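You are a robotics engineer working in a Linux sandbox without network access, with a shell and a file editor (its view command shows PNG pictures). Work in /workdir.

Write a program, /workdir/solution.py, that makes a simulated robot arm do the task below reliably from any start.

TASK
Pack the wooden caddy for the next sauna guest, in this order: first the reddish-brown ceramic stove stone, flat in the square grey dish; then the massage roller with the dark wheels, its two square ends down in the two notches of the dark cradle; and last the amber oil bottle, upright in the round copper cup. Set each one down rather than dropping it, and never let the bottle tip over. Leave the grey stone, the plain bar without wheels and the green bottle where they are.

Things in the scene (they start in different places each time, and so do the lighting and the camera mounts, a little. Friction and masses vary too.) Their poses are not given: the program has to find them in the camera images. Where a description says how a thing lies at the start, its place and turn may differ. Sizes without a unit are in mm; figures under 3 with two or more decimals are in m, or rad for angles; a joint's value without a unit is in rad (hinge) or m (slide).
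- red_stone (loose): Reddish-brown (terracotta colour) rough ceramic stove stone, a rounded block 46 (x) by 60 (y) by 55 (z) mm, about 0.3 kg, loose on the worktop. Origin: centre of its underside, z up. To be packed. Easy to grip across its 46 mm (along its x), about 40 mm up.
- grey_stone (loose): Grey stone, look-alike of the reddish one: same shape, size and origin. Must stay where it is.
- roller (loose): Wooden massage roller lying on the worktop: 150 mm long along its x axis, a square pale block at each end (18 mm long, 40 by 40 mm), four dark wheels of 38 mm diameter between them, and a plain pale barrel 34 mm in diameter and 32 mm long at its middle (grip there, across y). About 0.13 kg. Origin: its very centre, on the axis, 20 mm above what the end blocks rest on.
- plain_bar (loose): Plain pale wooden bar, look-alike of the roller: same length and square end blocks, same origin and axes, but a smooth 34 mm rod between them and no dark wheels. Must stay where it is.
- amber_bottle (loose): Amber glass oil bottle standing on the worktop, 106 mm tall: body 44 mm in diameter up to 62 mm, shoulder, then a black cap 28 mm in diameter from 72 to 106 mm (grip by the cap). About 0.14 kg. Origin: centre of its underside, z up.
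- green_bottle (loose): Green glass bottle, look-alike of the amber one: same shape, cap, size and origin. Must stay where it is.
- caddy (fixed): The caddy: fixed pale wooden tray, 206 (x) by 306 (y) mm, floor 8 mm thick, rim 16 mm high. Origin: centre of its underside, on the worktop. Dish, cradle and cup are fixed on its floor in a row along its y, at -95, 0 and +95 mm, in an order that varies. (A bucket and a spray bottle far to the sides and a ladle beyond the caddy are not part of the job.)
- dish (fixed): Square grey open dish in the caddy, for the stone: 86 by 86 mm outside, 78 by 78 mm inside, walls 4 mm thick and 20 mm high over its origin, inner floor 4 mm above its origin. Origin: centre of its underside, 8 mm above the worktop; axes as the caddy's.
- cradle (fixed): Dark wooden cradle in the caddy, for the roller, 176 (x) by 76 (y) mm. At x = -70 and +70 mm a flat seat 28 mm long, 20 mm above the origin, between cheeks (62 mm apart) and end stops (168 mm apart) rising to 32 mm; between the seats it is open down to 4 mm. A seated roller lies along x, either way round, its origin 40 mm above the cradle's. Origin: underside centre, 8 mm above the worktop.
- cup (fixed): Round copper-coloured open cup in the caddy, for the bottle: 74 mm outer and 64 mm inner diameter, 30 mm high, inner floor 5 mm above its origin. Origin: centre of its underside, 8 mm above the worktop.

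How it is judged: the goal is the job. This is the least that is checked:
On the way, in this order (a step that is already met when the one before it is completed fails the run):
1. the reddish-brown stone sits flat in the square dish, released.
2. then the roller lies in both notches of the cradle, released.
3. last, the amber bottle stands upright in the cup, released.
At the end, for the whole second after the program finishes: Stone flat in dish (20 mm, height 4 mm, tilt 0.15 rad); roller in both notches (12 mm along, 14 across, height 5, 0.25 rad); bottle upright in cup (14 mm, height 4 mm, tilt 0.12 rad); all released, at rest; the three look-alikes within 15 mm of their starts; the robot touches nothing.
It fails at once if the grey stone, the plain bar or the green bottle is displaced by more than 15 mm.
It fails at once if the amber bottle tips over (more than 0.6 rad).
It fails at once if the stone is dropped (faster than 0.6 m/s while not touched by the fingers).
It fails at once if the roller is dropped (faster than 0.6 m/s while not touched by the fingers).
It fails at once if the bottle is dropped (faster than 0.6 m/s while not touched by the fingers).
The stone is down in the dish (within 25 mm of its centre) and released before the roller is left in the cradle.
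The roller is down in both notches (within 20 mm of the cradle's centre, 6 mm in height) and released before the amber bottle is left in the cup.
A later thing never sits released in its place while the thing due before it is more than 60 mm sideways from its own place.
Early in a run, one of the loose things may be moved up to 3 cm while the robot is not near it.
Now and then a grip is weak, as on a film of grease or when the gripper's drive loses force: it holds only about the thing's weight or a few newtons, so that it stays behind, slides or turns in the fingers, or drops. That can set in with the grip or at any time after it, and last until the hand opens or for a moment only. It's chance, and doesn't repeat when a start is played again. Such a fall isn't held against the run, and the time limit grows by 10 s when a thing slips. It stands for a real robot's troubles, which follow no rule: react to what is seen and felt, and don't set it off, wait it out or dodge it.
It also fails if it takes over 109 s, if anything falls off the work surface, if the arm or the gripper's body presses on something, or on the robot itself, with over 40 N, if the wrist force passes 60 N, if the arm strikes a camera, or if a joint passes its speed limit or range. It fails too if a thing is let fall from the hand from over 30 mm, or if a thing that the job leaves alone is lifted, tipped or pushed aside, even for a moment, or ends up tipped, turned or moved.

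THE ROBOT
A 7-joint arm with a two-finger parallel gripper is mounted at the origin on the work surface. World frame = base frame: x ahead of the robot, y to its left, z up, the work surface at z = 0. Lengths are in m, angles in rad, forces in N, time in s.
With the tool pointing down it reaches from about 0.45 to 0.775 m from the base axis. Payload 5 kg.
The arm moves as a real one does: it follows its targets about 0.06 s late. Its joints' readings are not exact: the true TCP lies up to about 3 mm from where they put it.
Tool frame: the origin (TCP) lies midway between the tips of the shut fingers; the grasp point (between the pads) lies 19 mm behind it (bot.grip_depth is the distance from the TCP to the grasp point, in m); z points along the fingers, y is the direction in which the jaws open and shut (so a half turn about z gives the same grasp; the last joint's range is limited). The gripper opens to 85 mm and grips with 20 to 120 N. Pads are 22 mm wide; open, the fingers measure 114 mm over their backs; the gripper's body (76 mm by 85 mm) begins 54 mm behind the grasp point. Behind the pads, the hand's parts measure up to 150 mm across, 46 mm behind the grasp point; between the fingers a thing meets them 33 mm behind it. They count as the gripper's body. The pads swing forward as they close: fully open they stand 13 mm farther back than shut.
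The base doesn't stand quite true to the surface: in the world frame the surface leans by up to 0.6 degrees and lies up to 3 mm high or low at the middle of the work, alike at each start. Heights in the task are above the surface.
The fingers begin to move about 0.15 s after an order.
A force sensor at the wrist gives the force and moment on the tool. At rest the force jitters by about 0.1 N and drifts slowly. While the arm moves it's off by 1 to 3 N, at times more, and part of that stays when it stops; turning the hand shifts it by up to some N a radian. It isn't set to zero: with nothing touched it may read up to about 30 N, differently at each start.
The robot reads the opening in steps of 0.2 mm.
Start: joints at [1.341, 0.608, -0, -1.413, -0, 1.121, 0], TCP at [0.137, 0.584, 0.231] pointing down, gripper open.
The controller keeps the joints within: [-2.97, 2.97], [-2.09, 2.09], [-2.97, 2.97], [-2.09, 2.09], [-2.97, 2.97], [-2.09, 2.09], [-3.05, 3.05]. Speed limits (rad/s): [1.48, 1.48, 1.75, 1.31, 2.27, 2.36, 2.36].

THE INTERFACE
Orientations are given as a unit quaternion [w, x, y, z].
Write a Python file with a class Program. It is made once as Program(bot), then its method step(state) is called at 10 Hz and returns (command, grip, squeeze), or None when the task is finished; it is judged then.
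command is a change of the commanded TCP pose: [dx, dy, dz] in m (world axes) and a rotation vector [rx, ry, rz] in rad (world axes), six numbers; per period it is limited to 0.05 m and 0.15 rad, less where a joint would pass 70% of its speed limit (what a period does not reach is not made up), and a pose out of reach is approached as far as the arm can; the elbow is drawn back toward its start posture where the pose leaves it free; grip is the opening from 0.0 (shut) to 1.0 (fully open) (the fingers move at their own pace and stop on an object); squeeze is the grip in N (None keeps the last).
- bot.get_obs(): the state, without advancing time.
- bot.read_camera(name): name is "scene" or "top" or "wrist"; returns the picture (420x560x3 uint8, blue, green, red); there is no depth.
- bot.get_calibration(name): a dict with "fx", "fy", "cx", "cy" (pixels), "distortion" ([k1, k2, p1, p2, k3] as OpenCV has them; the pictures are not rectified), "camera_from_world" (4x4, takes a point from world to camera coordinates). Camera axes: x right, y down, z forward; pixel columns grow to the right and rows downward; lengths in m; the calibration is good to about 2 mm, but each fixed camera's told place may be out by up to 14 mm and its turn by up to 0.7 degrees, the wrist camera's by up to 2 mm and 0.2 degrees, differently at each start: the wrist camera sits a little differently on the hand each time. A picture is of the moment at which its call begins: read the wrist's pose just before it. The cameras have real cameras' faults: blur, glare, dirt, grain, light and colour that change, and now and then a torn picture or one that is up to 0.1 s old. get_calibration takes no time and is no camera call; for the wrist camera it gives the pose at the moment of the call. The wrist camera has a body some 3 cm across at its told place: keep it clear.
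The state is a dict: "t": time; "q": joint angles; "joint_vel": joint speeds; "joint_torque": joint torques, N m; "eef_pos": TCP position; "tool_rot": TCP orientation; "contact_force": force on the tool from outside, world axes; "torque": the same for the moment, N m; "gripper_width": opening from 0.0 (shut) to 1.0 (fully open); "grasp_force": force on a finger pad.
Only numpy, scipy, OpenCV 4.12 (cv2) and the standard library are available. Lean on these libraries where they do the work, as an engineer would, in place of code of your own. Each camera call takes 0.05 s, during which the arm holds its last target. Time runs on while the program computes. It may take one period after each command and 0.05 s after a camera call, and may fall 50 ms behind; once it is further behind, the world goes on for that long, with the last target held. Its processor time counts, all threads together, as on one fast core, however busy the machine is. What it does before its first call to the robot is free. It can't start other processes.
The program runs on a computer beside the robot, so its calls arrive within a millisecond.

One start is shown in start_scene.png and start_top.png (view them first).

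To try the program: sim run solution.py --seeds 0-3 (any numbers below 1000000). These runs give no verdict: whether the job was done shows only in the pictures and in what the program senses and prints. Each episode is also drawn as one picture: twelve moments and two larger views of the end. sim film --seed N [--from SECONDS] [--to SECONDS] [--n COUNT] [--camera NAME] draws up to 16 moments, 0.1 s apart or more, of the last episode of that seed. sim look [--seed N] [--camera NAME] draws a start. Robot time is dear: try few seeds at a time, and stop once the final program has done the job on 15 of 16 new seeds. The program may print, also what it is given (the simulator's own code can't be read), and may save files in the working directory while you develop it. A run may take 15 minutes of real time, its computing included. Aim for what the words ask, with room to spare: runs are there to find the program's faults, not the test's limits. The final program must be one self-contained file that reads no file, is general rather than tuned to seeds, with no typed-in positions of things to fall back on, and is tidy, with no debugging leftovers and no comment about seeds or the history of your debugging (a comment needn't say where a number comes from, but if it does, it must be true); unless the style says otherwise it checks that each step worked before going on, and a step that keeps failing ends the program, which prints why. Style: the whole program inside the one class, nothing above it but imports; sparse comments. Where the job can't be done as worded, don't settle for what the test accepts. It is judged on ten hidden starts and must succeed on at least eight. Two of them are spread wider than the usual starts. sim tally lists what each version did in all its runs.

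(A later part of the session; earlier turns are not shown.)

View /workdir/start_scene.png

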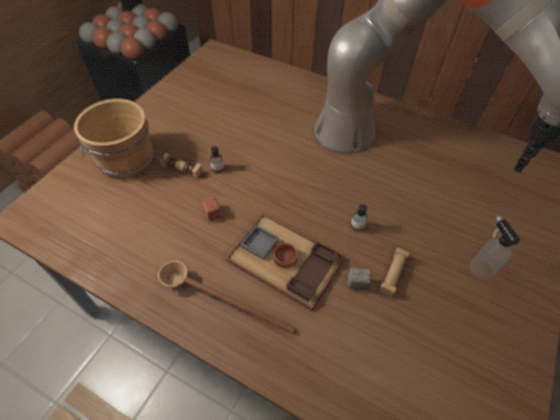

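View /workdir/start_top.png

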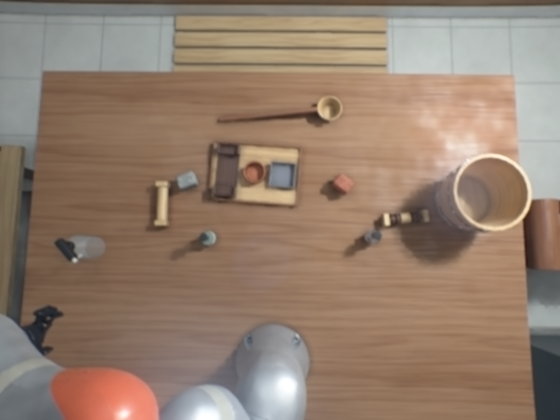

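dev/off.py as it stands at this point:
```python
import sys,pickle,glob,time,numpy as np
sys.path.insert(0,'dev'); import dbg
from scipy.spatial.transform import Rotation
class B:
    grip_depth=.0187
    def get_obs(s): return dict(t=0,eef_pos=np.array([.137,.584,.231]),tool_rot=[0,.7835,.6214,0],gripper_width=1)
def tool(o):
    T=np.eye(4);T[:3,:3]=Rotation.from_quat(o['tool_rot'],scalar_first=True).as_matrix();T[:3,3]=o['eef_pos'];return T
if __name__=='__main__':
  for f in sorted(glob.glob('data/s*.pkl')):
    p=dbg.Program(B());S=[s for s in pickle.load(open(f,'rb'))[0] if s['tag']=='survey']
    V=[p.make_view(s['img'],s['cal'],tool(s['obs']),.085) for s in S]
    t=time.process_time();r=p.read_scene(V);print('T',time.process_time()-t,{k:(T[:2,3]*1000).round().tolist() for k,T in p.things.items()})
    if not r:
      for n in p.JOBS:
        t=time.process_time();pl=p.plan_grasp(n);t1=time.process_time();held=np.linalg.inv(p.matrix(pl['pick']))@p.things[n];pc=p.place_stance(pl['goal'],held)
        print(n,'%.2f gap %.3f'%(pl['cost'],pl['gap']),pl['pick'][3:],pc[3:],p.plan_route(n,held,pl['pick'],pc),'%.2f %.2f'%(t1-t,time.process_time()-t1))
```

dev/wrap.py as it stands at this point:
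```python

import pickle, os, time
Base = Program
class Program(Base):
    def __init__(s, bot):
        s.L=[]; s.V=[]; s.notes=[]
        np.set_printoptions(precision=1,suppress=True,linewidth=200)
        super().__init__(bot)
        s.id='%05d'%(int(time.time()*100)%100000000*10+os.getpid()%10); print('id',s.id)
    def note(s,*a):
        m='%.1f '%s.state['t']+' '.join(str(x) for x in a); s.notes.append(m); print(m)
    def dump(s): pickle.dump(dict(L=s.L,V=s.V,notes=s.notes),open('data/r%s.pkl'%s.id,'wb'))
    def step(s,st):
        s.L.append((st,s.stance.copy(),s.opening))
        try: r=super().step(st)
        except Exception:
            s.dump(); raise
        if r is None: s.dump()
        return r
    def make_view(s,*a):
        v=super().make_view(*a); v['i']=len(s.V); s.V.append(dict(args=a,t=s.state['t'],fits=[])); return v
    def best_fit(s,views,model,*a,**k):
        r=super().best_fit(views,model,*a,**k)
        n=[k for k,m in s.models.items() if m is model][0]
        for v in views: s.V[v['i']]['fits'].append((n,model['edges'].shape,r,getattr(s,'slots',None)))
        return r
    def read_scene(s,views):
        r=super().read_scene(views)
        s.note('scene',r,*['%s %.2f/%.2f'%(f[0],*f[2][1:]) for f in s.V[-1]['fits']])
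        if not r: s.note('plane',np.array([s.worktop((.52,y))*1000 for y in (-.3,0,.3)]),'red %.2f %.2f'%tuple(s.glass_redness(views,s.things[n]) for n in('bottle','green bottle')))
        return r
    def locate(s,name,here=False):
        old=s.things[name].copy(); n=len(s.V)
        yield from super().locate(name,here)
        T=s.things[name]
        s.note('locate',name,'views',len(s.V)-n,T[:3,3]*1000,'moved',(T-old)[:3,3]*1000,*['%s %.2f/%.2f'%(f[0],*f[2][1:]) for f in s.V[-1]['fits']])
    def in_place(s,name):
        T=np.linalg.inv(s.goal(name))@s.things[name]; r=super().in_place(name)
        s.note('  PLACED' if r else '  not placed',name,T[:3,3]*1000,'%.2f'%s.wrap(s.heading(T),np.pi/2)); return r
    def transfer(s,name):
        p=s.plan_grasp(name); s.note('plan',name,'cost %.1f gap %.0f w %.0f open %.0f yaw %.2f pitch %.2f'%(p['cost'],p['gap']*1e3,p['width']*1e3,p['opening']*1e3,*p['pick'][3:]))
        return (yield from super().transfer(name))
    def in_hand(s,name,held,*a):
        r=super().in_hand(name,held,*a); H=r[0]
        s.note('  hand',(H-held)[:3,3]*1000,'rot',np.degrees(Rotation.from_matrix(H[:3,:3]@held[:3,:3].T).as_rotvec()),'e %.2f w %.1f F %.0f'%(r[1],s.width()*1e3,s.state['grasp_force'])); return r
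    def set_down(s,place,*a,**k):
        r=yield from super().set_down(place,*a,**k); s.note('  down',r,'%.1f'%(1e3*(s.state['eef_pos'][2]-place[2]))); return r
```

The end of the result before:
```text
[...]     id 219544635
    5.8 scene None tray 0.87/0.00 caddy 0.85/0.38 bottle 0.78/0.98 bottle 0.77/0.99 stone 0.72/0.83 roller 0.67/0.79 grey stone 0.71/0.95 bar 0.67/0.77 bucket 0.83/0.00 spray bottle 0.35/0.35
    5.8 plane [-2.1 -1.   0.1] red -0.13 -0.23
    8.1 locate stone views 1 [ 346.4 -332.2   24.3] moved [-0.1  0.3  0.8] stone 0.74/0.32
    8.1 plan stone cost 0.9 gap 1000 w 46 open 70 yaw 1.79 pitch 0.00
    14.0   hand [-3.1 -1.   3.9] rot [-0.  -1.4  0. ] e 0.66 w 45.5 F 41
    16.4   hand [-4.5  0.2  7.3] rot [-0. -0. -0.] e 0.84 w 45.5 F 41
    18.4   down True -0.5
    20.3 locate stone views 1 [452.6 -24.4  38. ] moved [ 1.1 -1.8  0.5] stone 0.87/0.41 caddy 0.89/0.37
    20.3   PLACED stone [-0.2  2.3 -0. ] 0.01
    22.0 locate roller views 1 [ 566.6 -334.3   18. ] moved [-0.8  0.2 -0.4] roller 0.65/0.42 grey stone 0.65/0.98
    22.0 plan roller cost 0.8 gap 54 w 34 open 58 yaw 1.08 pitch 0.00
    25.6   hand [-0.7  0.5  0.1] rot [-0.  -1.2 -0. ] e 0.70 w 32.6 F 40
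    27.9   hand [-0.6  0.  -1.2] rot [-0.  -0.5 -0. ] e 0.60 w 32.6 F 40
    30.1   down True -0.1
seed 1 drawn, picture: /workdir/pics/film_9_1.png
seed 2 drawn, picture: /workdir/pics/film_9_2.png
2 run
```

```bash
cd /workdir; cat > dev/lg.py <<'E'
import sys,pickle,numpy as np
np.set_printoptions(precision=1,suppress=True,linewidth=200)
D=pickle.load(open('data/r%s.pkl'%sys.argv[1],'rb'))
for a,b in zip(sys.argv[2::2],sys.argv[3::2]):
  for st,s,o in D['L']:
    if float(a)<=st['t']<=float(b): print('%.2f'%st['t'],st['eef_pos']*1e3,'cmdz %.1f'%(s[2]*1e3),'F',st['contact_force'],'M',st['torque']*100,'w %.1f/%.0f g %.1f'%(st['gripper_width']*85,o*1e3,st['grasp_force']))
  print()
E
cat > dev/ov.py <<'E'
import sys,pickle,numpy as np,cv2
sys.path.insert(0,'dev'); import off,dbg
p=dbg.Base(off.B()); D=pickle.load(open('data/r%s.pkl'%sys.argv[1],'rb'))
idx=[int(i) for i in sys.argv[2:]] or range(len(D['V']))
O=[]
for i in idx:
    d=D['V'][i]; v=p.make_view(*d['args']); k=2 if len(idx)<=4 else 1
    o=cv2.resize((d['args'][0]*(.75+.25*v['free'][...,None])).astype(np.uint8),None,fx=k,fy=k)
    for n,_,r,sl in d['fits']:
        if n=='tray':continue
        m=p.caddy_model(list(sl.values())) if n=='caddy' else p.models[n]
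        for q in p.project(v,p.apply(r[0],p.outline(m,r[0],v['eye'])[0])):
            if abs(q).max()<2000: cv2.circle(o,tuple(np.rint(q*k+(k-1)/2).astype(int).tolist()),k-1,(0,255,0),-1)
    cv2.putText(o,'%d t=%.1f'%(i,d['t']),(5,20),0,.6,(255,255,255),2);O.append(o)
c=2 if len(idx)<=4 else 4 if len(idx)>9 else 3
while len(O)%c:O.append(O[0]*0)
cv2.imwrite('m.png',np.vstack([np.hstack(O[i:i+c]) for i in range(0,len(O),c)]))
E
python3 dev/lg.py 219544635 8 17 17.8 19.3 29.3 31; python3 dev/ov.py 219544466
```

View /workdir/m.png

```text
Traceback (most recent call last):
  File "/workdir/dev/lg.py", line 3, in <module>
    D=pickle.load(open('data/r%s.pkl'%sys.argv[1],'rb'))
                  ~~~~^^^^^^^^^^^^^^^^^^^^^^^^^^^^^^^^^
FileNotFoundError: [Errno 2] No such file or directory: 'data/r219544635.pkl'
```

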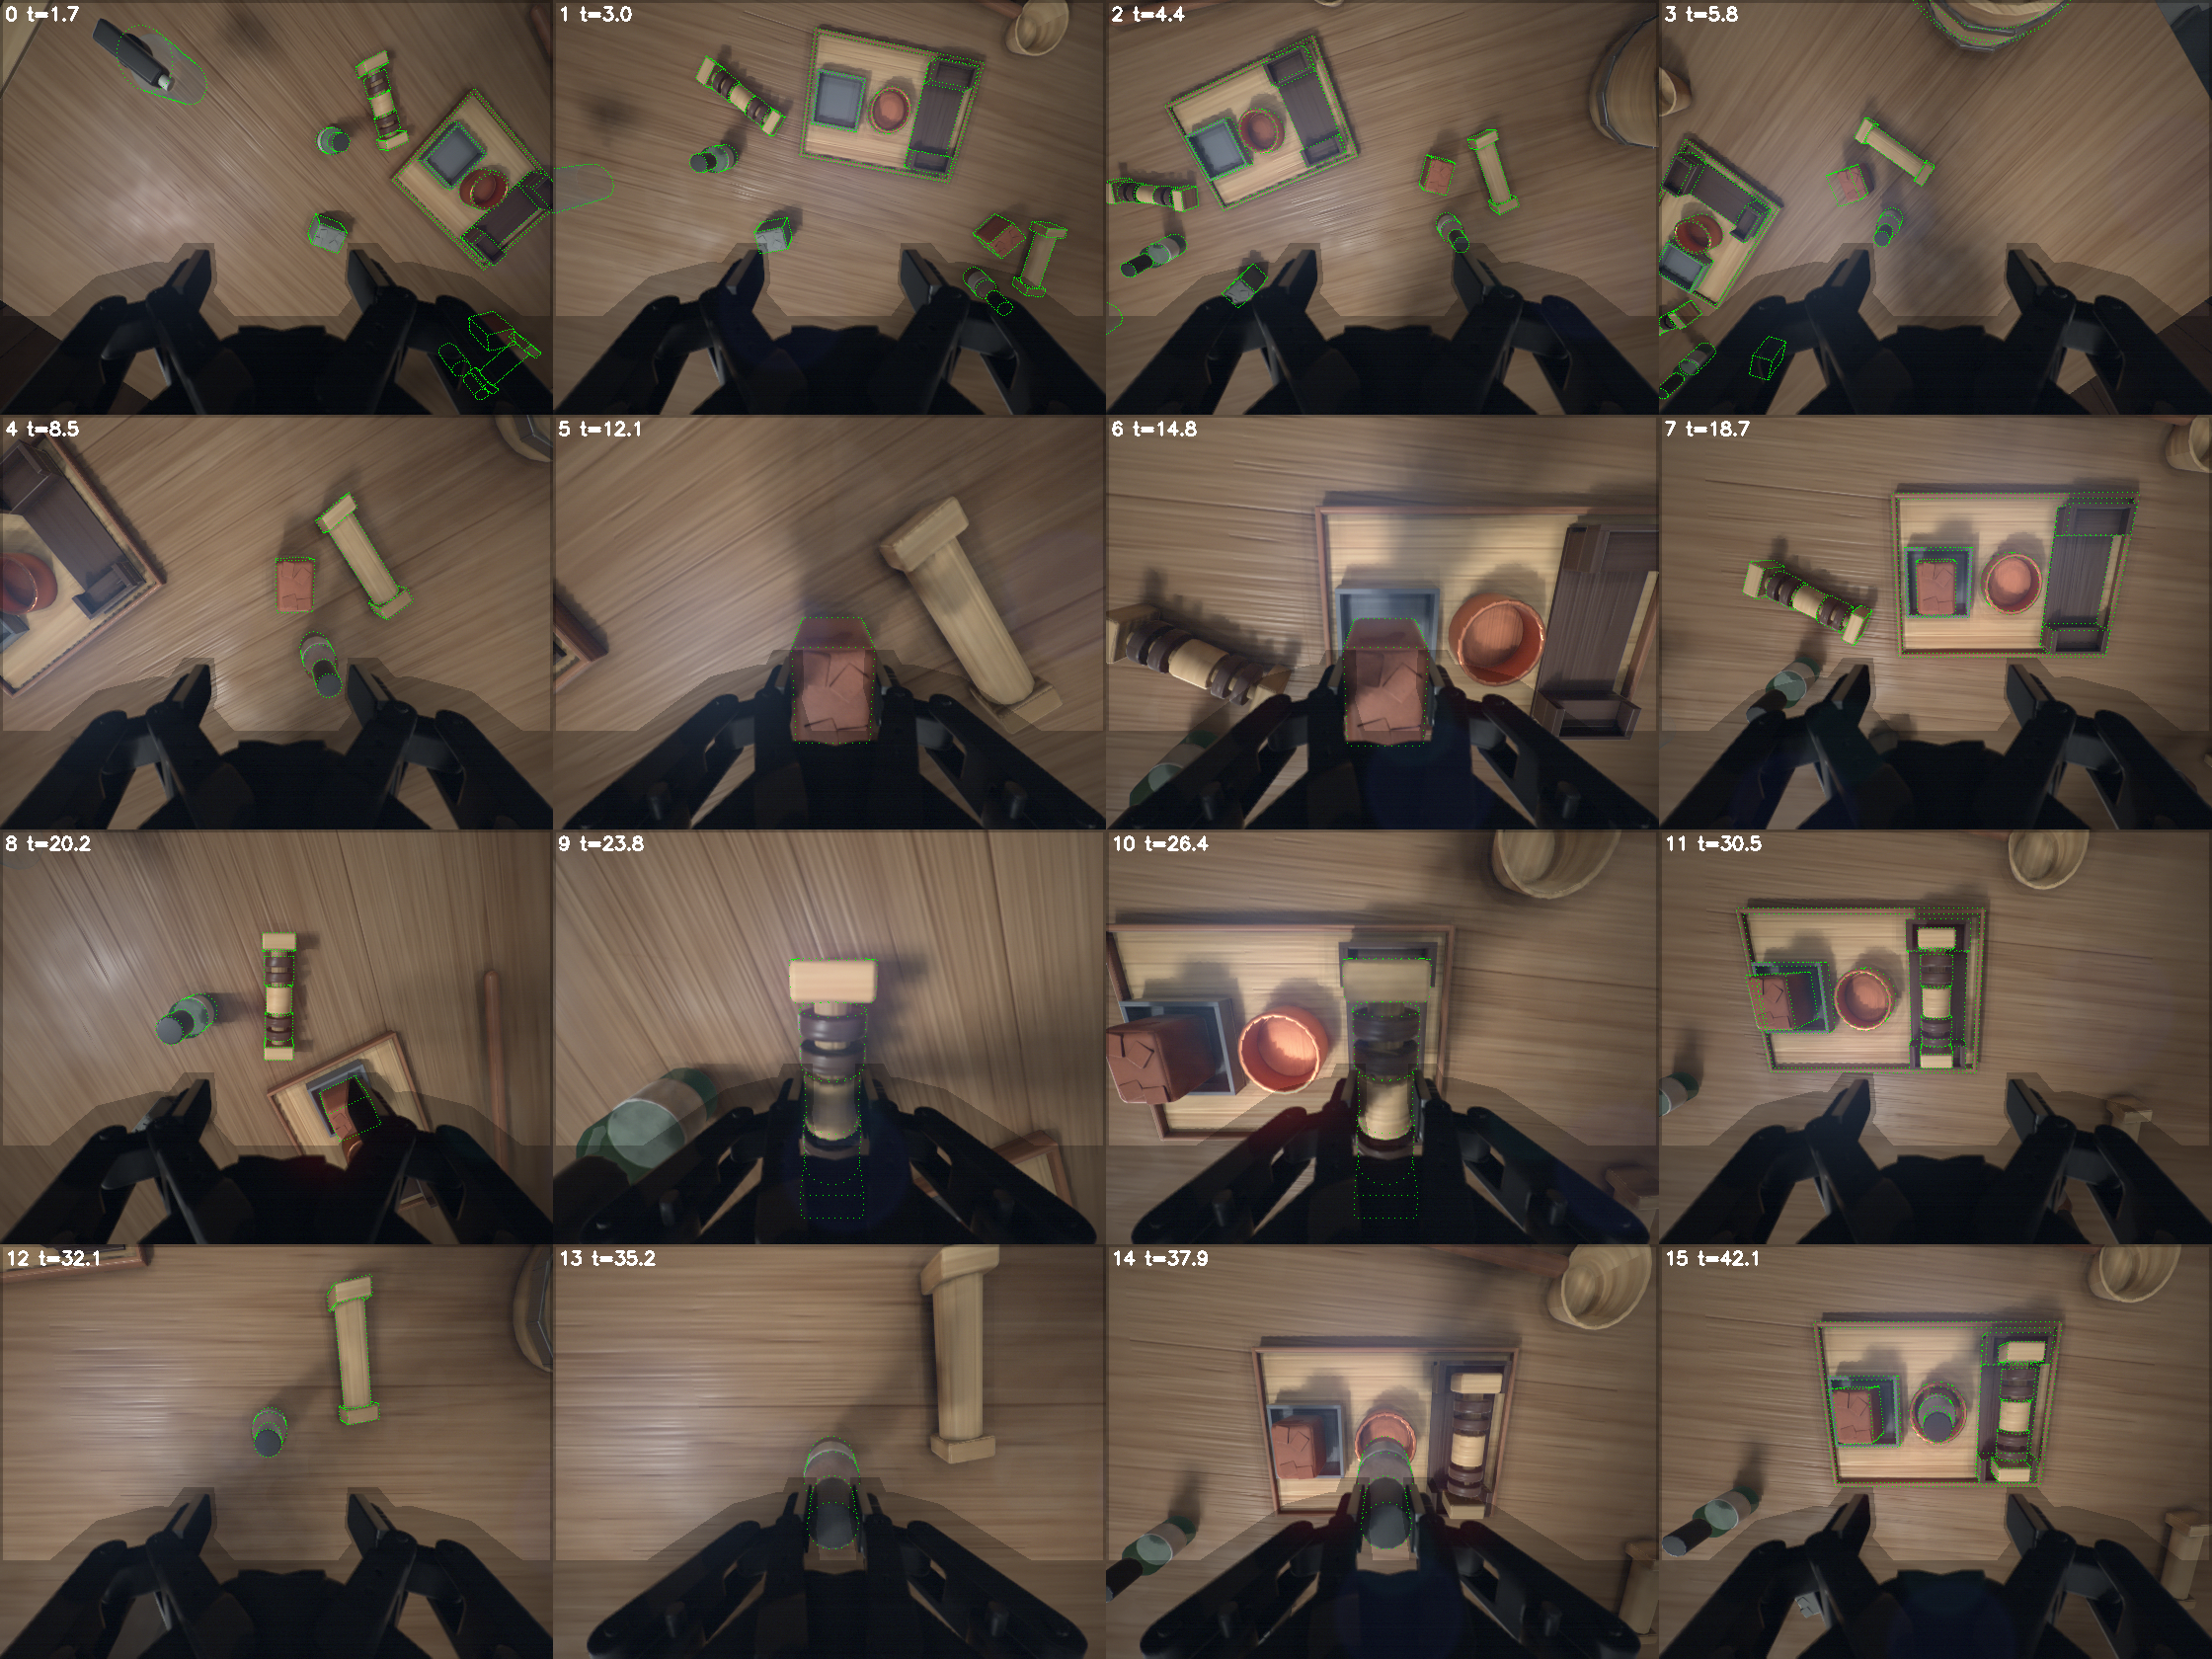

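```bash
cd /workdir; python3 dev/lg.py 219544466 9.5 17.8 21.8 24.3 27.8 29.5 34 35.6 39.5 41
```

```text
9.56 [ 484.3 -255.6  106.3] cmdz 98.6 F [ 1.  -7.5 -3.1] M [ -0.6   4.9 -10.2] w 70.0/70 g 0.0
9.66 [ 484.2 -255.5   89.7] cmdz 82.0 F [ 0.6 -8.8 -3.8] M [-1.   2.5 -9.7] w 70.0/70 g 0.0
9.76 [ 484.  -255.4   75.2] cmdz 69.6 F [ 0.5 -8.3 -3.5] M [  1.1   5.1 -10.4] w 70.0/70 g 0.0
9.86 [ 484.1 -255.5   65. ] cmdz 61.3 F [ 0.6 -8.4 -4. ] M [-0.1  4.4 -9.2] w 70.0/70 g 0.0
9.96 [ 484.  -255.4   59. ] cmdz 57.2 F [ 0.1 -8.4 -4.3] M [ 0.1  4.3 -9.7] w 70.0/70 g 0.0
10.06 [ 484.1 -255.5   55.6] cmdz 54.3 F [ 0.8 -7.9 -3.6] M [ -0.2   3.6 -10. ] w 70.0/70 g 0.0
10.16 [ 484.2 -255.5   51.3] cmdz 48.6 F [ 0.4 -8.5 -3.1] M [ -1.5   3.9 -10.3] w 70.0/70 g 0.0
10.26 [ 484.1 -255.5   45.5] cmdz 42.9 F [ 0.8 -8.3 -3.1] M [-0.3  4.  -9.6] w 70.0/70 g 0.0
10.36 [ 484.1 -255.5   39.8] cmdz 37.2 F [ 0.9 -8.3 -3.5] M [ 1.1  3.3 -8.4] w 70.0/70 g 0.0
10.46 [ 484.1 -255.5   34.1] cmdz 31.5 F [ 0.8 -8.  -3.4] M [-1.   4.  -8.1] w 70.0/70 g 0.0
10.56 [ 484.1 -255.5   28.4] cmdz 25.8 F [ 0.3 -8.5 -4.4] M [ 0.   5.  -8.6] w 70.0/70 g 0.0
10.66 [ 484.2 -255.5   22.7] cmdz 20.1 F [ 0.2 -8.4 -3.6] M [-0.7  3.6 -8.8] w 70.0/70 g 0.0
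10.76 [ 484.1 -255.5   18.4] cmdz 17.2 F [ 0.2 -8.1 -4.3] M [-1.6  3.5 -9.9] w 70.0/70 g 0.0
10.86 [ 484.1 -255.4   17.1] cmdz 17.2 F [ 0.8 -8.  -3.7] M [-0.1  3.3 -9. ] w 70.0/70 g 0.0
10.96 [ 484.1 -255.5   17.2] cmdz 17.2 F [ 0.9 -7.9 -3.6] M [-0.6  4.8 -9.1] w 70.0/70 g 0.0
11.06 [ 484.1 -255.5   17.2] cmdz 17.2 F [ 0.8 -8.1 -3.7] M [ 1.4  3.3 -9. ] w 70.0/0 g 0.0
11.16 [ 484.1 -255.5   17.2] cmdz 17.2 F [ 0.9 -8.  -4. ] M [-0.3  4.9 -8.4] w 64.2/0 g 0.0
11.26 [ 484.1 -255.5   17.2] cmdz 17.2 F [ 0.9 -8.  -3.6] M [-0.2  3.6 -8.7] w 49.7/0 g 0.0
11.36 [ 484.3 -255.5   17.3] cmdz 17.2 F [ 0.7 -8.2  2.4] M [10.8  3.9 -8.3] w 45.4/0 g 41.1
11.46 [ 484.3 -255.6   17.3] cmdz 17.2 F [ 0.6 -8.   1.8] M [15.   3.5 -7. ] w 45.4/0 g 41.1
11.56 [ 484.1 -255.4   18.2] cmdz 19.2 F [ 0.6 -8.  -6.7] M [ 2.6  4.1 -8.7] w 45.4/0 g 41.2
11.66 [ 484.  -255.4   21.2] cmdz 23.2 F [ 0.3 -8.7 -6.8] M [-0.   3.7 -9.7] w 45.4/0 g 41.2
11.76 [ 484.1 -255.4   25.3] cmdz 27.2 F [ 0.8 -8.2 -6.7] M [  2.    3.5 -10.2] w 45.4/0 g 41.2
11.86 [ 484.1 -255.5   28.3] cmdz 29.2 F [ 0.2 -8.4 -6.2] M [ 0.9  3.8 -9.4] w 45.4/0 g 41.2
11.96 [ 484.1 -255.5   29.2] cmdz 29.2 F [ 0.6 -8.4 -6.4] M [  0.2   3.6 -10.3] w 45.4/0 g 41.2
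12.06 [ 484.1 -255.4   29.1] cmdz 29.2 F [ 0.5 -8.4 -6.5] M [  0.2   4.8 -10.8] w 45.4/0 g 41.2
12.31 [ 484.  -255.3   31.8] cmdz 34.5 F [ 0.8 -8.2 -6.9] M [-0.   4.1 -9.3] w 45.4/0 g 41.2
12.41 [ 483.9 -255.4   39.9] cmdz 45.0 F [ 0.1 -8.4 -6.1] M [  0.2   3.8 -10.3] w 45.4/0 g 41.2
12.51 [ 483.9 -255.4   53.3] cmdz 60.9 F [-0.2 -7.7 -5.2] M [ 0.1  3.6 -9.1] w 45.4/0 g 41.2
12.61 [ 484.2 -255.5   66.6] cmdz 71.4 F [ 0.5 -7.8 -5.9] M [-0.2  2.9 -8.5] w 45.4/0 g 41.2
12.71 [ 484.2 -255.5   74.4] cmdz 76.7 F [ 0.2 -8.6 -5.5] M [-1.2  3.5 -7.7] w 45.4/0 g 41.2
12.81 [ 486.7 -252.9   76.8] cmdz 76.7 F [ 0.  -8.4 -6.4] M [-3.1  5.8 -8.4] w 45.4/0 g 41.2
12.91 [ 494.  -244.9   76.7] cmdz 76.7 F [ 1.  -8.8 -6.5] M [ -4.1   5.5 -10. ] w 45.4/0 g 41.3
13.01 [ 506.  -231.4   76.6] cmdz 76.7 F [  0.1 -10.   -5.4] M [ -4.5   4.4 -10.9] w 45.4/0 g 41.3
13.11 [ 521.9 -211.9   76.6] cmdz 76.7 F [ 0.3 -7.5 -5.7] M [-4.7  4.8 -9.2] w 45.4/0 g 41.3
13.21 [ 538.9 -188.7   76.6] cmdz 76.7 F [ 1.5 -8.1 -5. ] M [ -1.3   0.7 -10.7] w 45.4/0 g 41.3
13.31 [ 554.6 -165.    76.6] cmdz 76.7 F [ 1.9 -7.4 -6.8] M [ -1.7   2.3 -11.4] w 45.4/0 g 41.3
13.41 [ 569.  -140.4   76.6] cmdz 76.7 F [ 0.4 -9.1 -7.4] M [ -0.6   2.6 -10.8] w 45.4/0 g 41.2
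13.51 [ 582.2 -115.2   76.6] cmdz 76.7 F [ 0.5 -8.6 -6.4] M [ -1.7   2.  -11.8] w 45.4/0 g 41.2
13.61 [594.1 -89.4  76.6] cmdz 76.7 F [ 0.8 -9.5 -6.8] M [ -2.6   2.4 -11.7] w 45.4/0 g 41.2
13.71 [604.8 -63.   76.6] cmdz 76.7 F [ 0.3 -8.5 -7.2] M [ -1.5   1.9 -11.3] w 45.4/0 g 41.2
13.81 [614.2 -36.2  76.6] cmdz 76.7 F [ 1.7 -9.6 -6.9] M [ -2.6   3.6 -12.6] w 45.4/0 g 41.2
13.91 [622.2  -8.9  76.6] cmdz 76.7 F [ 1.4 -9.1 -6.7] M [ -2.9   3.  -12.3] w 45.4/0 g 41.2
14.01 [629.   18.8  76.6] cmdz 76.7 F [ 1.4 -9.5 -6.6] M [ -2.4   1.7 -12.7] w 45.4/0 g 41.2
14.11 [634.6  46.7  76.6] cmdz 76.7 F [ 1.4 -9.1 -6.1] M [ -2.5   3.9 -12.7] w 45.4/0 g 41.2
14.21 [638.8  74.8  76.6] cmdz 76.7 F [ 0.8 -9.  -5.3] M [ -3.7   2.8 -14.3] w 45.4/0 g 41.2
14.31 [641.7 103.1  76.6] cmdz 76.7 F [ 1.  -8.9 -6.4] M [ -2.6   3.3 -14.4] w 45.4/0 g 41.2
14.41 [643.2 128.   76.6] cmdz 76.7 F [ 0.8 -7.  -6.1] M [  2.2   4.1 -12.6] w 45.4/0 g 41.2
14.51 [643.7 145.5  76.6] cmdz 76.7 F [ 0.6 -7.2 -7.4] M [  1.3   4.2 -13.6] w 45.4/0 g 41.2
14.61 [643.7 155.9  76.6] cmdz 76.7 F [ 1.  -7.6 -6.5] M [  0.1   6.7 -14.8] w 45.4/0 g 41.2
14.71 [643.8 159.2  76.6] cmdz 76.7 F [ 0.7 -7.9 -6.5] M [  0.2   5.7 -12.9] w 45.4/0 g 41.2
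14.81 [643.8 158.8  76.6] cmdz 76.7 F [ 0.8 -8.7 -6.6] M [ -3.5   5.5 -14.1] w 45.4/0 g 41.2
15.06 [644.  158.8  73.7] cmdz 70.9 F [ 0.9 -8.  -6. ] M [ -2.6   4.7 -12.8] w 45.4/0 g 41.2
15.16 [644.1 158.8  64.8] cmdz 59.4 F [ 0.5 -8.4 -6.2] M [ -1.8   5.4 -13. ] w 45.4/0 g 41.2
15.26 [643.7 158.7  56. ] cmdz 53.6 F [ 0.7 -8.  -7.5] M [ -3.2   6.8 -12.9] w 45.4/0 g 41.3
15.36 [643.7 158.7  53.3] cmdz 53.6 F [ 0.7 -8.5 -7. ] M [ -2.2   6.3 -12.5] w 45.4/0 g 41.3
15.46 [643.8 158.8  53.5] cmdz 53.6 F [ 0.8 -8.6 -6.4] M [ -3.1   6.2 -14.3] w 45.4/0 g 41.2
15.56 [643.8 158.8  53.5] cmdz 53.6 F [ 0.7 -8.6 -6.5] M [ -3.1   5.8 -14.1] w 45.4/0 g 41.3
15.66 [643.9 158.8  52. ] cmdz 50.6 F [ 0.5 -8.2 -6.5] M [ -2.9   5.7 -14.7] w 45.4/0 g 41.2
15.76 [643.9 158.8  48.9] cmdz 47.6 F [ 0.5 -7.8 -7. ] M [ -3.6   5.7 -12.9] w 45.4/0 g 41.3
15.86 [643.8 158.7  45.9] cmdz 44.6 F [-0.  -8.4 -6.6] M [ -3.1   6.  -13.1] w 45.4/0 g 41.3
15.96 [643.9 158.8  42.9] cmdz 41.6 F [ 0.3 -8.5 -6.1] M [ -3.    4.9 -13.3] w 45.4/0 g 41.3
16.06 [643.8 158.8  39.9] cmdz 38.6 F [ 0.4 -9.1 -6.7] M [ -2.9   5.8 -13.5] w 45.4/0 g 41.2
16.16 [643.9 158.8  36.9] cmdz 35.6 F [ 0.5 -8.2 -6.5] M [ -2.8   5.1 -13.9] w 45.4/0 g 41.2
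16.26 [643.8 158.8  34.9] cmdz 34.6 F [ 0.5 -8.3 -6.4] M [ -2.1   5.7 -12.8] w 45.4/0 g 41.3
16.36 [643.8 158.8  34. ] cmdz 33.6 F [ 0.5 -8.4 -6.5] M [ -2.6   5.9 -13.8] w 45.4/0 g 41.2
16.46 [643.9 158.7  33. ] cmdz 32.6 F [ 0.6 -8.5 -6.5] M [ -2.7   4.6 -12.6] w 45.4/0 g 41.3
16.56 [643.8 158.8  32. ] cmdz 31.6 F [ 0.5 -8.4 -6.8] M [ -2.1   4.4 -13.8] w 45.4/0 g 41.3
16.66 [643.8 158.8  31. ] cmdz 30.6 F [-5.  -9.4  9.7] M [-20.4  87.7 -14.5] w 45.4/0 g 43.0
16.76 [644.  158.8  31. ] cmdz 30.6 F [-3.7 -9.4  8.3] M [-15.9  70.  -13.6] w 45.4/61 g 43.1
16.86 [644.  158.8  30.8] cmdz 30.6 F [ 0.5 -8.1 -3.8] M [ -3.2   5.7 -13. ] w 51.2/61 g 0.0
16.96 [643.9 158.8  30.6] cmdz 30.6 F [ 0.6 -8.3 -3.7] M [ -3.2   4.8 -15.6] w 61.2/61 g 0.0
17.06 [643.8 158.8  32.1] cmdz 33.6 F [ 0.4 -8.5 -3.9] M [ -1.8   6.8 -12.7] w 61.4/61 g 0.0
17.16 [643.8 158.8  36.8] cmdz 39.6 F [ 0.9 -7.7 -3.8] M [ -3.4   5.2 -13.1] w 61.4/61 g 0.0
17.26 [643.9 158.8  44.4] cmdz 48.6 F [ 0.3 -9.2 -4.6] M [ -1.1   6.7 -13.6] w 61.4/61 g 0.0
17.36 [643.9 158.8  53.5] cmdz 57.6 F [ 1.1 -9.  -5. ] M [ -1.9   6.8 -14.2] w 61.4/61 g 0.0
17.46 [644.  158.8  62.5] cmdz 66.6 F [ 1.  -8.4 -3.4] M [ -2.7   5.  -13.1] w 61.4/61 g 0.0
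17.56 [644.  158.8  70. ] cmdz 72.6 F [ 0.7 -7.9 -4.2] M [ -1.3   5.4 -13.2] w 61.4/61 g 0.0
17.66 [644.  158.8  74.4] cmdz 75.6 F [ 0.2 -8.3 -4.1] M [ -2.4   6.1 -13. ] w 61.4/61 g 0.0
17.76 [643.7 158.7  82.2] cmdz 88.3 F [ 0.5 -8.1 -4.5] M [ -1.3   7.4 -12.4] w 61.4/61 g 0.0

21.82 [603.  326.3  44.4] cmdz 43.3 F [ 1.7 -8.1 -3.3] M [ -9.2   2.8 -10. ] w 58.0/58 g 0.0
21.92 [603.2 326.3  40.2] cmdz 37.5 F [ 0.6 -8.6 -3.2] M [ -8.7   3.5 -10.8] w 58.0/58 g 0.0
22.02 [603.1 326.3  34.5] cmdz 31.8 F [ 1.  -8.4 -4. ] M [ -8.4   3.1 -10. ] w 58.0/58 g 0.0
22.12 [603.1 326.3  28.7] cmdz 26.1 F [ 1.6 -8.  -4.1] M [ -9.6   3.2 -10.6] w 58.0/58 g 0.0
22.22 [603.1 326.3  23. ] cmdz 20.4 F [ 1.8 -8.4 -3.4] M [ -8.5   3.9 -10.5] w 58.0/58 g 0.0
22.32 [603.1 326.3  17.3] cmdz 14.7 F [ 1.7 -9.  -3.6] M [-8.   3.3 -9.5] w 58.0/58 g 0.0
22.42 [603.1 326.3  11.6] cmdz 9.0 F [ 1.3 -8.8 -3.9] M [ -9.7   4.2 -11.1] w 58.0/58 g 0.0
22.52 [603.  326.2   7.3] cmdz 6.1 F [ 1.2 -8.8 -3.5] M [-10.2   2.8  -9.7] w 58.0/58 g 0.0
22.62 [603.  326.2   6. ] cmdz 6.1 F [ 1.3 -8.1 -3.5] M [ -8.    3.9 -10.5] w 58.0/58 g 0.0
22.72 [603.1 326.3   6.1] cmdz 6.1 F [ 1.1 -8.2 -3.5] M [-9.6  3.1 -9.3] w 58.0/58 g 0.0
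22.82 [603.1 326.3   6.1] cmdz 6.1 F [ 1.3 -8.2 -3.4] M [ -9.3   4.  -10. ] w 58.0/0 g 0.0
22.92 [603.1 326.3   6.1] cmdz 6.1 F [ 1.3 -8.1 -3.6] M [-8.8  1.8 -9.3] w 52.1/0 g 0.0
23.02 [603.1 326.3   6.1] cmdz 6.1 F [ 2.4 -9.3 -1.5] M [-44.  -63.  -11.9] w 37.3/0 g 2.1
23.12 [603.2 326.4   6.3] cmdz 6.1 F [ 1.2 -8.2  1.1] M [-11.6  11.  -10.8] w 32.6/0 g 39.5
23.22 [603.2 326.4   6.3] cmdz 6.1 F [ 1.2 -8.3  0.9] M [-12.   11.9 -10.1] w 32.6/0 g 39.5
23.32 [603.  326.3   7.1] cmdz 8.1 F [ 1.  -8.3 -5.2] M [-10.1   3.   -9.7] w 32.6/0 g 39.8
23.42 [603.  326.2  10.1] cmdz 12.1 F [ 1.4 -8.1 -5.5] M [-8.2  3.8 -9.8] w 32.6/0 g 39.8
23.52 [603.  326.3  14.2] cmdz 16.1 F [ 1.7 -8.5 -5.7] M [ -8.3   3.  -11.5] w 32.6/0 g 39.8
23.62 [603.1 326.3  17.2] cmdz 18.1 F [ 1.5 -8.5 -5.1] M [-9.8  3.  -9.7] w 32.6/0 g 39.8
23.72 [603.1 326.3  18.1] cmdz 18.1 F [ 1.5 -8.5 -5.5] M [ -9.7   3.1 -12.1] w 32.6/0 g 39.8
23.82 [603.1 326.3  18.1] cmdz 18.1 F [ 1.4 -8.5 -5.3] M [ -9.4   3.4 -11.7] w 32.6/0 g 39.8
24.07 [602.9 326.2  21. ] cmdz 24.0 F [ 1.  -8.4 -6.2] M [-10.8   3.6 -10.7] w 32.6/0 g 39.8
24.17 [602.9 326.2  30.1] cmdz 35.9 F [ 1.  -8.1 -5.1] M [ -7.8   1.  -10.8] w 32.6/0 g 39.8
24.27 [602.9 326.2  45.2] cmdz 53.7 F [ 2.3 -8.7 -5.2] M [ -8.5   2.6 -10.4] w 32.6/0 g 39.8

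27.82 [662.  -30.7  39.9] cmdz 39.5 F [ 0.6 -8.3 -4.9] M [ -3.9   5.2 -13.9] w 32.6/0 g 39.8
27.92 [662.1 -30.7  38.9] cmdz 38.5 F [ 0.6 -8.2 -5.3] M [ -2.5   5.7 -12.6] w 32.6/0 g 39.8
28.02 [662.1 -30.7  37.9] cmdz 37.5 F [ 0.8 -8.2 -5. ] M [ -2.4   5.  -13.1] w 32.6/0 g 39.8
28.12 [662.1 -30.7  36.9] cmdz 36.5 F [ 1.1 -8.3 -5. ] M [ -2.7   5.9 -13. ] w 32.6/0 g 39.8
28.22 [662.1 -30.7  35.9] cmdz 35.5 F [ 1.  -8.  -5.4] M [ -1.3   6.9 -13.4] w 32.6/0 g 39.8
28.32 [662.1 -30.7  34.9] cmdz 34.5 F [ 1.2 -8.7 -5.2] M [ -3.5   4.7 -13.3] w 32.6/0 g 39.8
28.42 [662.1 -30.7  33.9] cmdz 33.5 F [ 0.9 -8.9 -5.2] M [ -3.2   5.1 -13.5] w 32.6/0 g 39.8
28.52 [662.3 -30.8  33.5] cmdz 32.5 F [-4.8 -9.3 21.7] M [ 23.2 126.  -12.6] w 32.6/0 g 42.4
28.62 [662.6 -30.8  33.5] cmdz 32.5 F [-5.5 -8.9 23.6] M [ 25.1 137.  -14.5] w 32.6/49 g 42.7
28.72 [662.4 -30.8  33. ] cmdz 32.5 F [ 0.6 -8.5 -4. ] M [ -2.5   6.  -13. ] w 38.6/49 g 0.0
28.82 [662.1 -30.7  32.6] cmdz 32.5 F [ 0.8 -8.5 -3.9] M [ -2.4   5.2 -13.4] w 48.4/49 g 0.0
28.92 [662.1 -30.7  34.1] cmdz 35.5 F [ 0.7 -8.5 -4.2] M [ -2.5   7.  -12.4] w 48.6/49 g 0.0
29.02 [662.  -30.7  38.6] cmdz 41.5 F [ 1.3 -8.4 -4.2] M [ -3.7   4.6 -13.4] w 48.6/49 g 0.0
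29.12 [662.1 -30.7  46.3] cmdz 50.5 F [ 1.3 -8.1 -4.6] M [ -2.7   5.8 -13.3] w 48.6/49 g 0.0
29.22 [662.1 -30.7  55.4] cmdz 59.5 F [-0.3 -8.1 -4.4] M [ -4.2   5.1 -13.2] w 48.6/49 g 0.0
29.32 [662.2 -30.7  64.4] cmdz 68.5 F [ 0.2 -9.  -4. ] M [ -4.3   4.6 -14.1] w 48.6/49 g 0.0
29.42 [662.3 -30.7  71.9] cmdz 74.5 F [ 1.  -8.1 -3.8] M [ -3.9   6.1 -15.2] w 48.6/49 g 0.0

34.08 [ 383.  -243.3   73. ] cmdz 73.0 F [ 0.6 -8.8 -3.5] M [ -2.9   4.9 -12.9] w 52.0/52 g 0.0
34.17 [ 383.  -243.3   73. ] cmdz 73.0 F [ 0.5 -8.7 -3.6] M [ -3.4   5.4 -13.4] w 52.0/0 g 0.0
34.27 [ 383.  -243.3   73. ] cmdz 73.0 F [ 0.6 -8.5 -3.5] M [ -3.6   4.3 -12.7] w 46.1/0 g 0.0
34.38 [ 383.  -243.3   73. ] cmdz 73.0 F [ 0.6 -8.8 -3.7] M [ -4.1   4.7 -12.7] w 31.3/0 g 0.0
34.48 [ 383.1 -243.3   73.1] cmdz 73.0 F [ 0.3 -8.1  0.7] M [ 17.8  10.3 -13.8] w 26.8/0 g 39.5
34.58 [ 383.1 -243.3   73.1] cmdz 73.0 F [ 0.3 -8.2  0.7] M [ 19.2  11.3 -12.8] w 26.8/0 g 39.5
34.67 [ 383.  -243.2   74. ] cmdz 75.0 F [ 0.4 -8.8 -4.9] M [ -4.    5.8 -14.3] w 26.8/0 g 39.4
34.77 [ 383.  -243.2   77.1] cmdz 79.0 F [ 0.5 -9.  -5.4] M [ -1.    5.2 -14. ] w 26.8/0 g 39.4
34.88 [ 383.  -243.3   81.1] cmdz 83.0 F [ 1.3 -8.8 -5.4] M [ -1.7   4.4 -13.2] w 26.8/0 g 39.4
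34.98 [ 383.1 -243.3   84.1] cmdz 85.0 F [ 0.6 -8.8 -4.3] M [ -3.8   5.8 -13.1] w 26.8/0 g 39.4
35.08 [ 383.  -243.4   85. ] cmdz 85.0 F [ 0.3 -8.5 -4.8] M [ -3.5   4.6 -12. ] w 26.8/0 g 39.4
35.17 [ 383.  -243.3   85. ] cmdz 85.0 F [ 0.6 -8.4 -4.7] M [ -2.7   5.  -13. ] w 26.8/0 g 39.4
35.42 [ 382.9 -243.2   87.4] cmdz 89.7 F [ 1.2 -8.  -4.7] M [ -2.8   5.1 -13.5] w 26.8/0 g 39.4
35.52 [ 382.9 -243.2   94.6] cmdz 99.1 F [ 1.2 -8.6 -4.6] M [ -3.3   5.7 -12.7] w 26.8/0 g 39.4

39.58 [652.   63.9  99.7] cmdz 98.4 F [ 0.7 -8.3 -4.9] M [ -1.8   5.2 -12.8] w 26.8/0 g 39.4
39.67 [652.   63.8  96.7] cmdz 95.4 F [ 0.5 -8.2 -4.6] M [ -2.6   5.3 -12.5] w 26.8/0 g 39.4
39.77 [652.   63.8  93.7] cmdz 92.4 F [ 0.6 -8.1 -4.4] M [ -1.9   3.9 -13.7] w 26.8/0 g 39.4
39.88 [651.9  63.8  91.7] cmdz 91.4 F [-0.1 -8.7 -5. ] M [ -2.1   4.5 -14. ] w 26.8/0 g 39.4
39.98 [652.   63.8  90.8] cmdz 90.4 F [ 0.4 -8.8 -4.6] M [ -3.    5.1 -14.6] w 26.8/0 g 39.4
40.08 [652.   63.8  89.8] cmdz 89.4 F [ 0.3 -8.7 -4.9] M [ -3.    4.8 -14.6] w 26.8/0 g 39.4
40.17 [652.   63.8  88.8] cmdz 88.4 F [ 0.5 -8.2 -4.6] M [ -3.4   4.  -13.6] w 26.8/0 g 39.4
40.27 [652.   63.8  87.9] cmdz 87.4 F [-0.1 -9.8  7.1] M [-16.   25.3 -13.4] w 26.8/0 g 40.6
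40.38 [652.3  63.8  87.8] cmdz 87.4 F [-1.1 -9.   8.7] M [ -2.8  42.1 -12.9] w 26.8/43 g 40.8
40.48 [652.2  63.8  87.6] cmdz 87.4 F [ 0.2 -8.5 -3.7] M [ -3.6   5.7 -13.3] w 32.7/43 g 0.0
40.58 [652.   63.8  87.4] cmdz 87.4 F [ 0.4 -8.6 -3.7] M [ -2.5   6.  -12.8] w 42.7/43 g 0.0
40.67 [652.   63.8  88.9] cmdz 90.4 F [ 0.4 -8.7 -4.1] M [ -2.6   6.  -13.6] w 42.9/43 g 0.0
40.77 [652.   63.8  93.5] cmdz 96.4 F [ 0.7 -7.8 -4. ] M [ -3.2   4.6 -13.4] w 42.9/43 g 0.0
40.88 [652.   63.8 101.1] cmdz 105.4 F [ 0.2 -7.9 -3.3] M [ -2.4   5.1 -13.5] w 42.9/43 g 0.0
40.98 [652.   63.8 110.2] cmdz 114.4 F [ 1.4 -8.3 -2.8] M [ -2.6   3.7 -14.4] w 42.9/43 g 0.0
```

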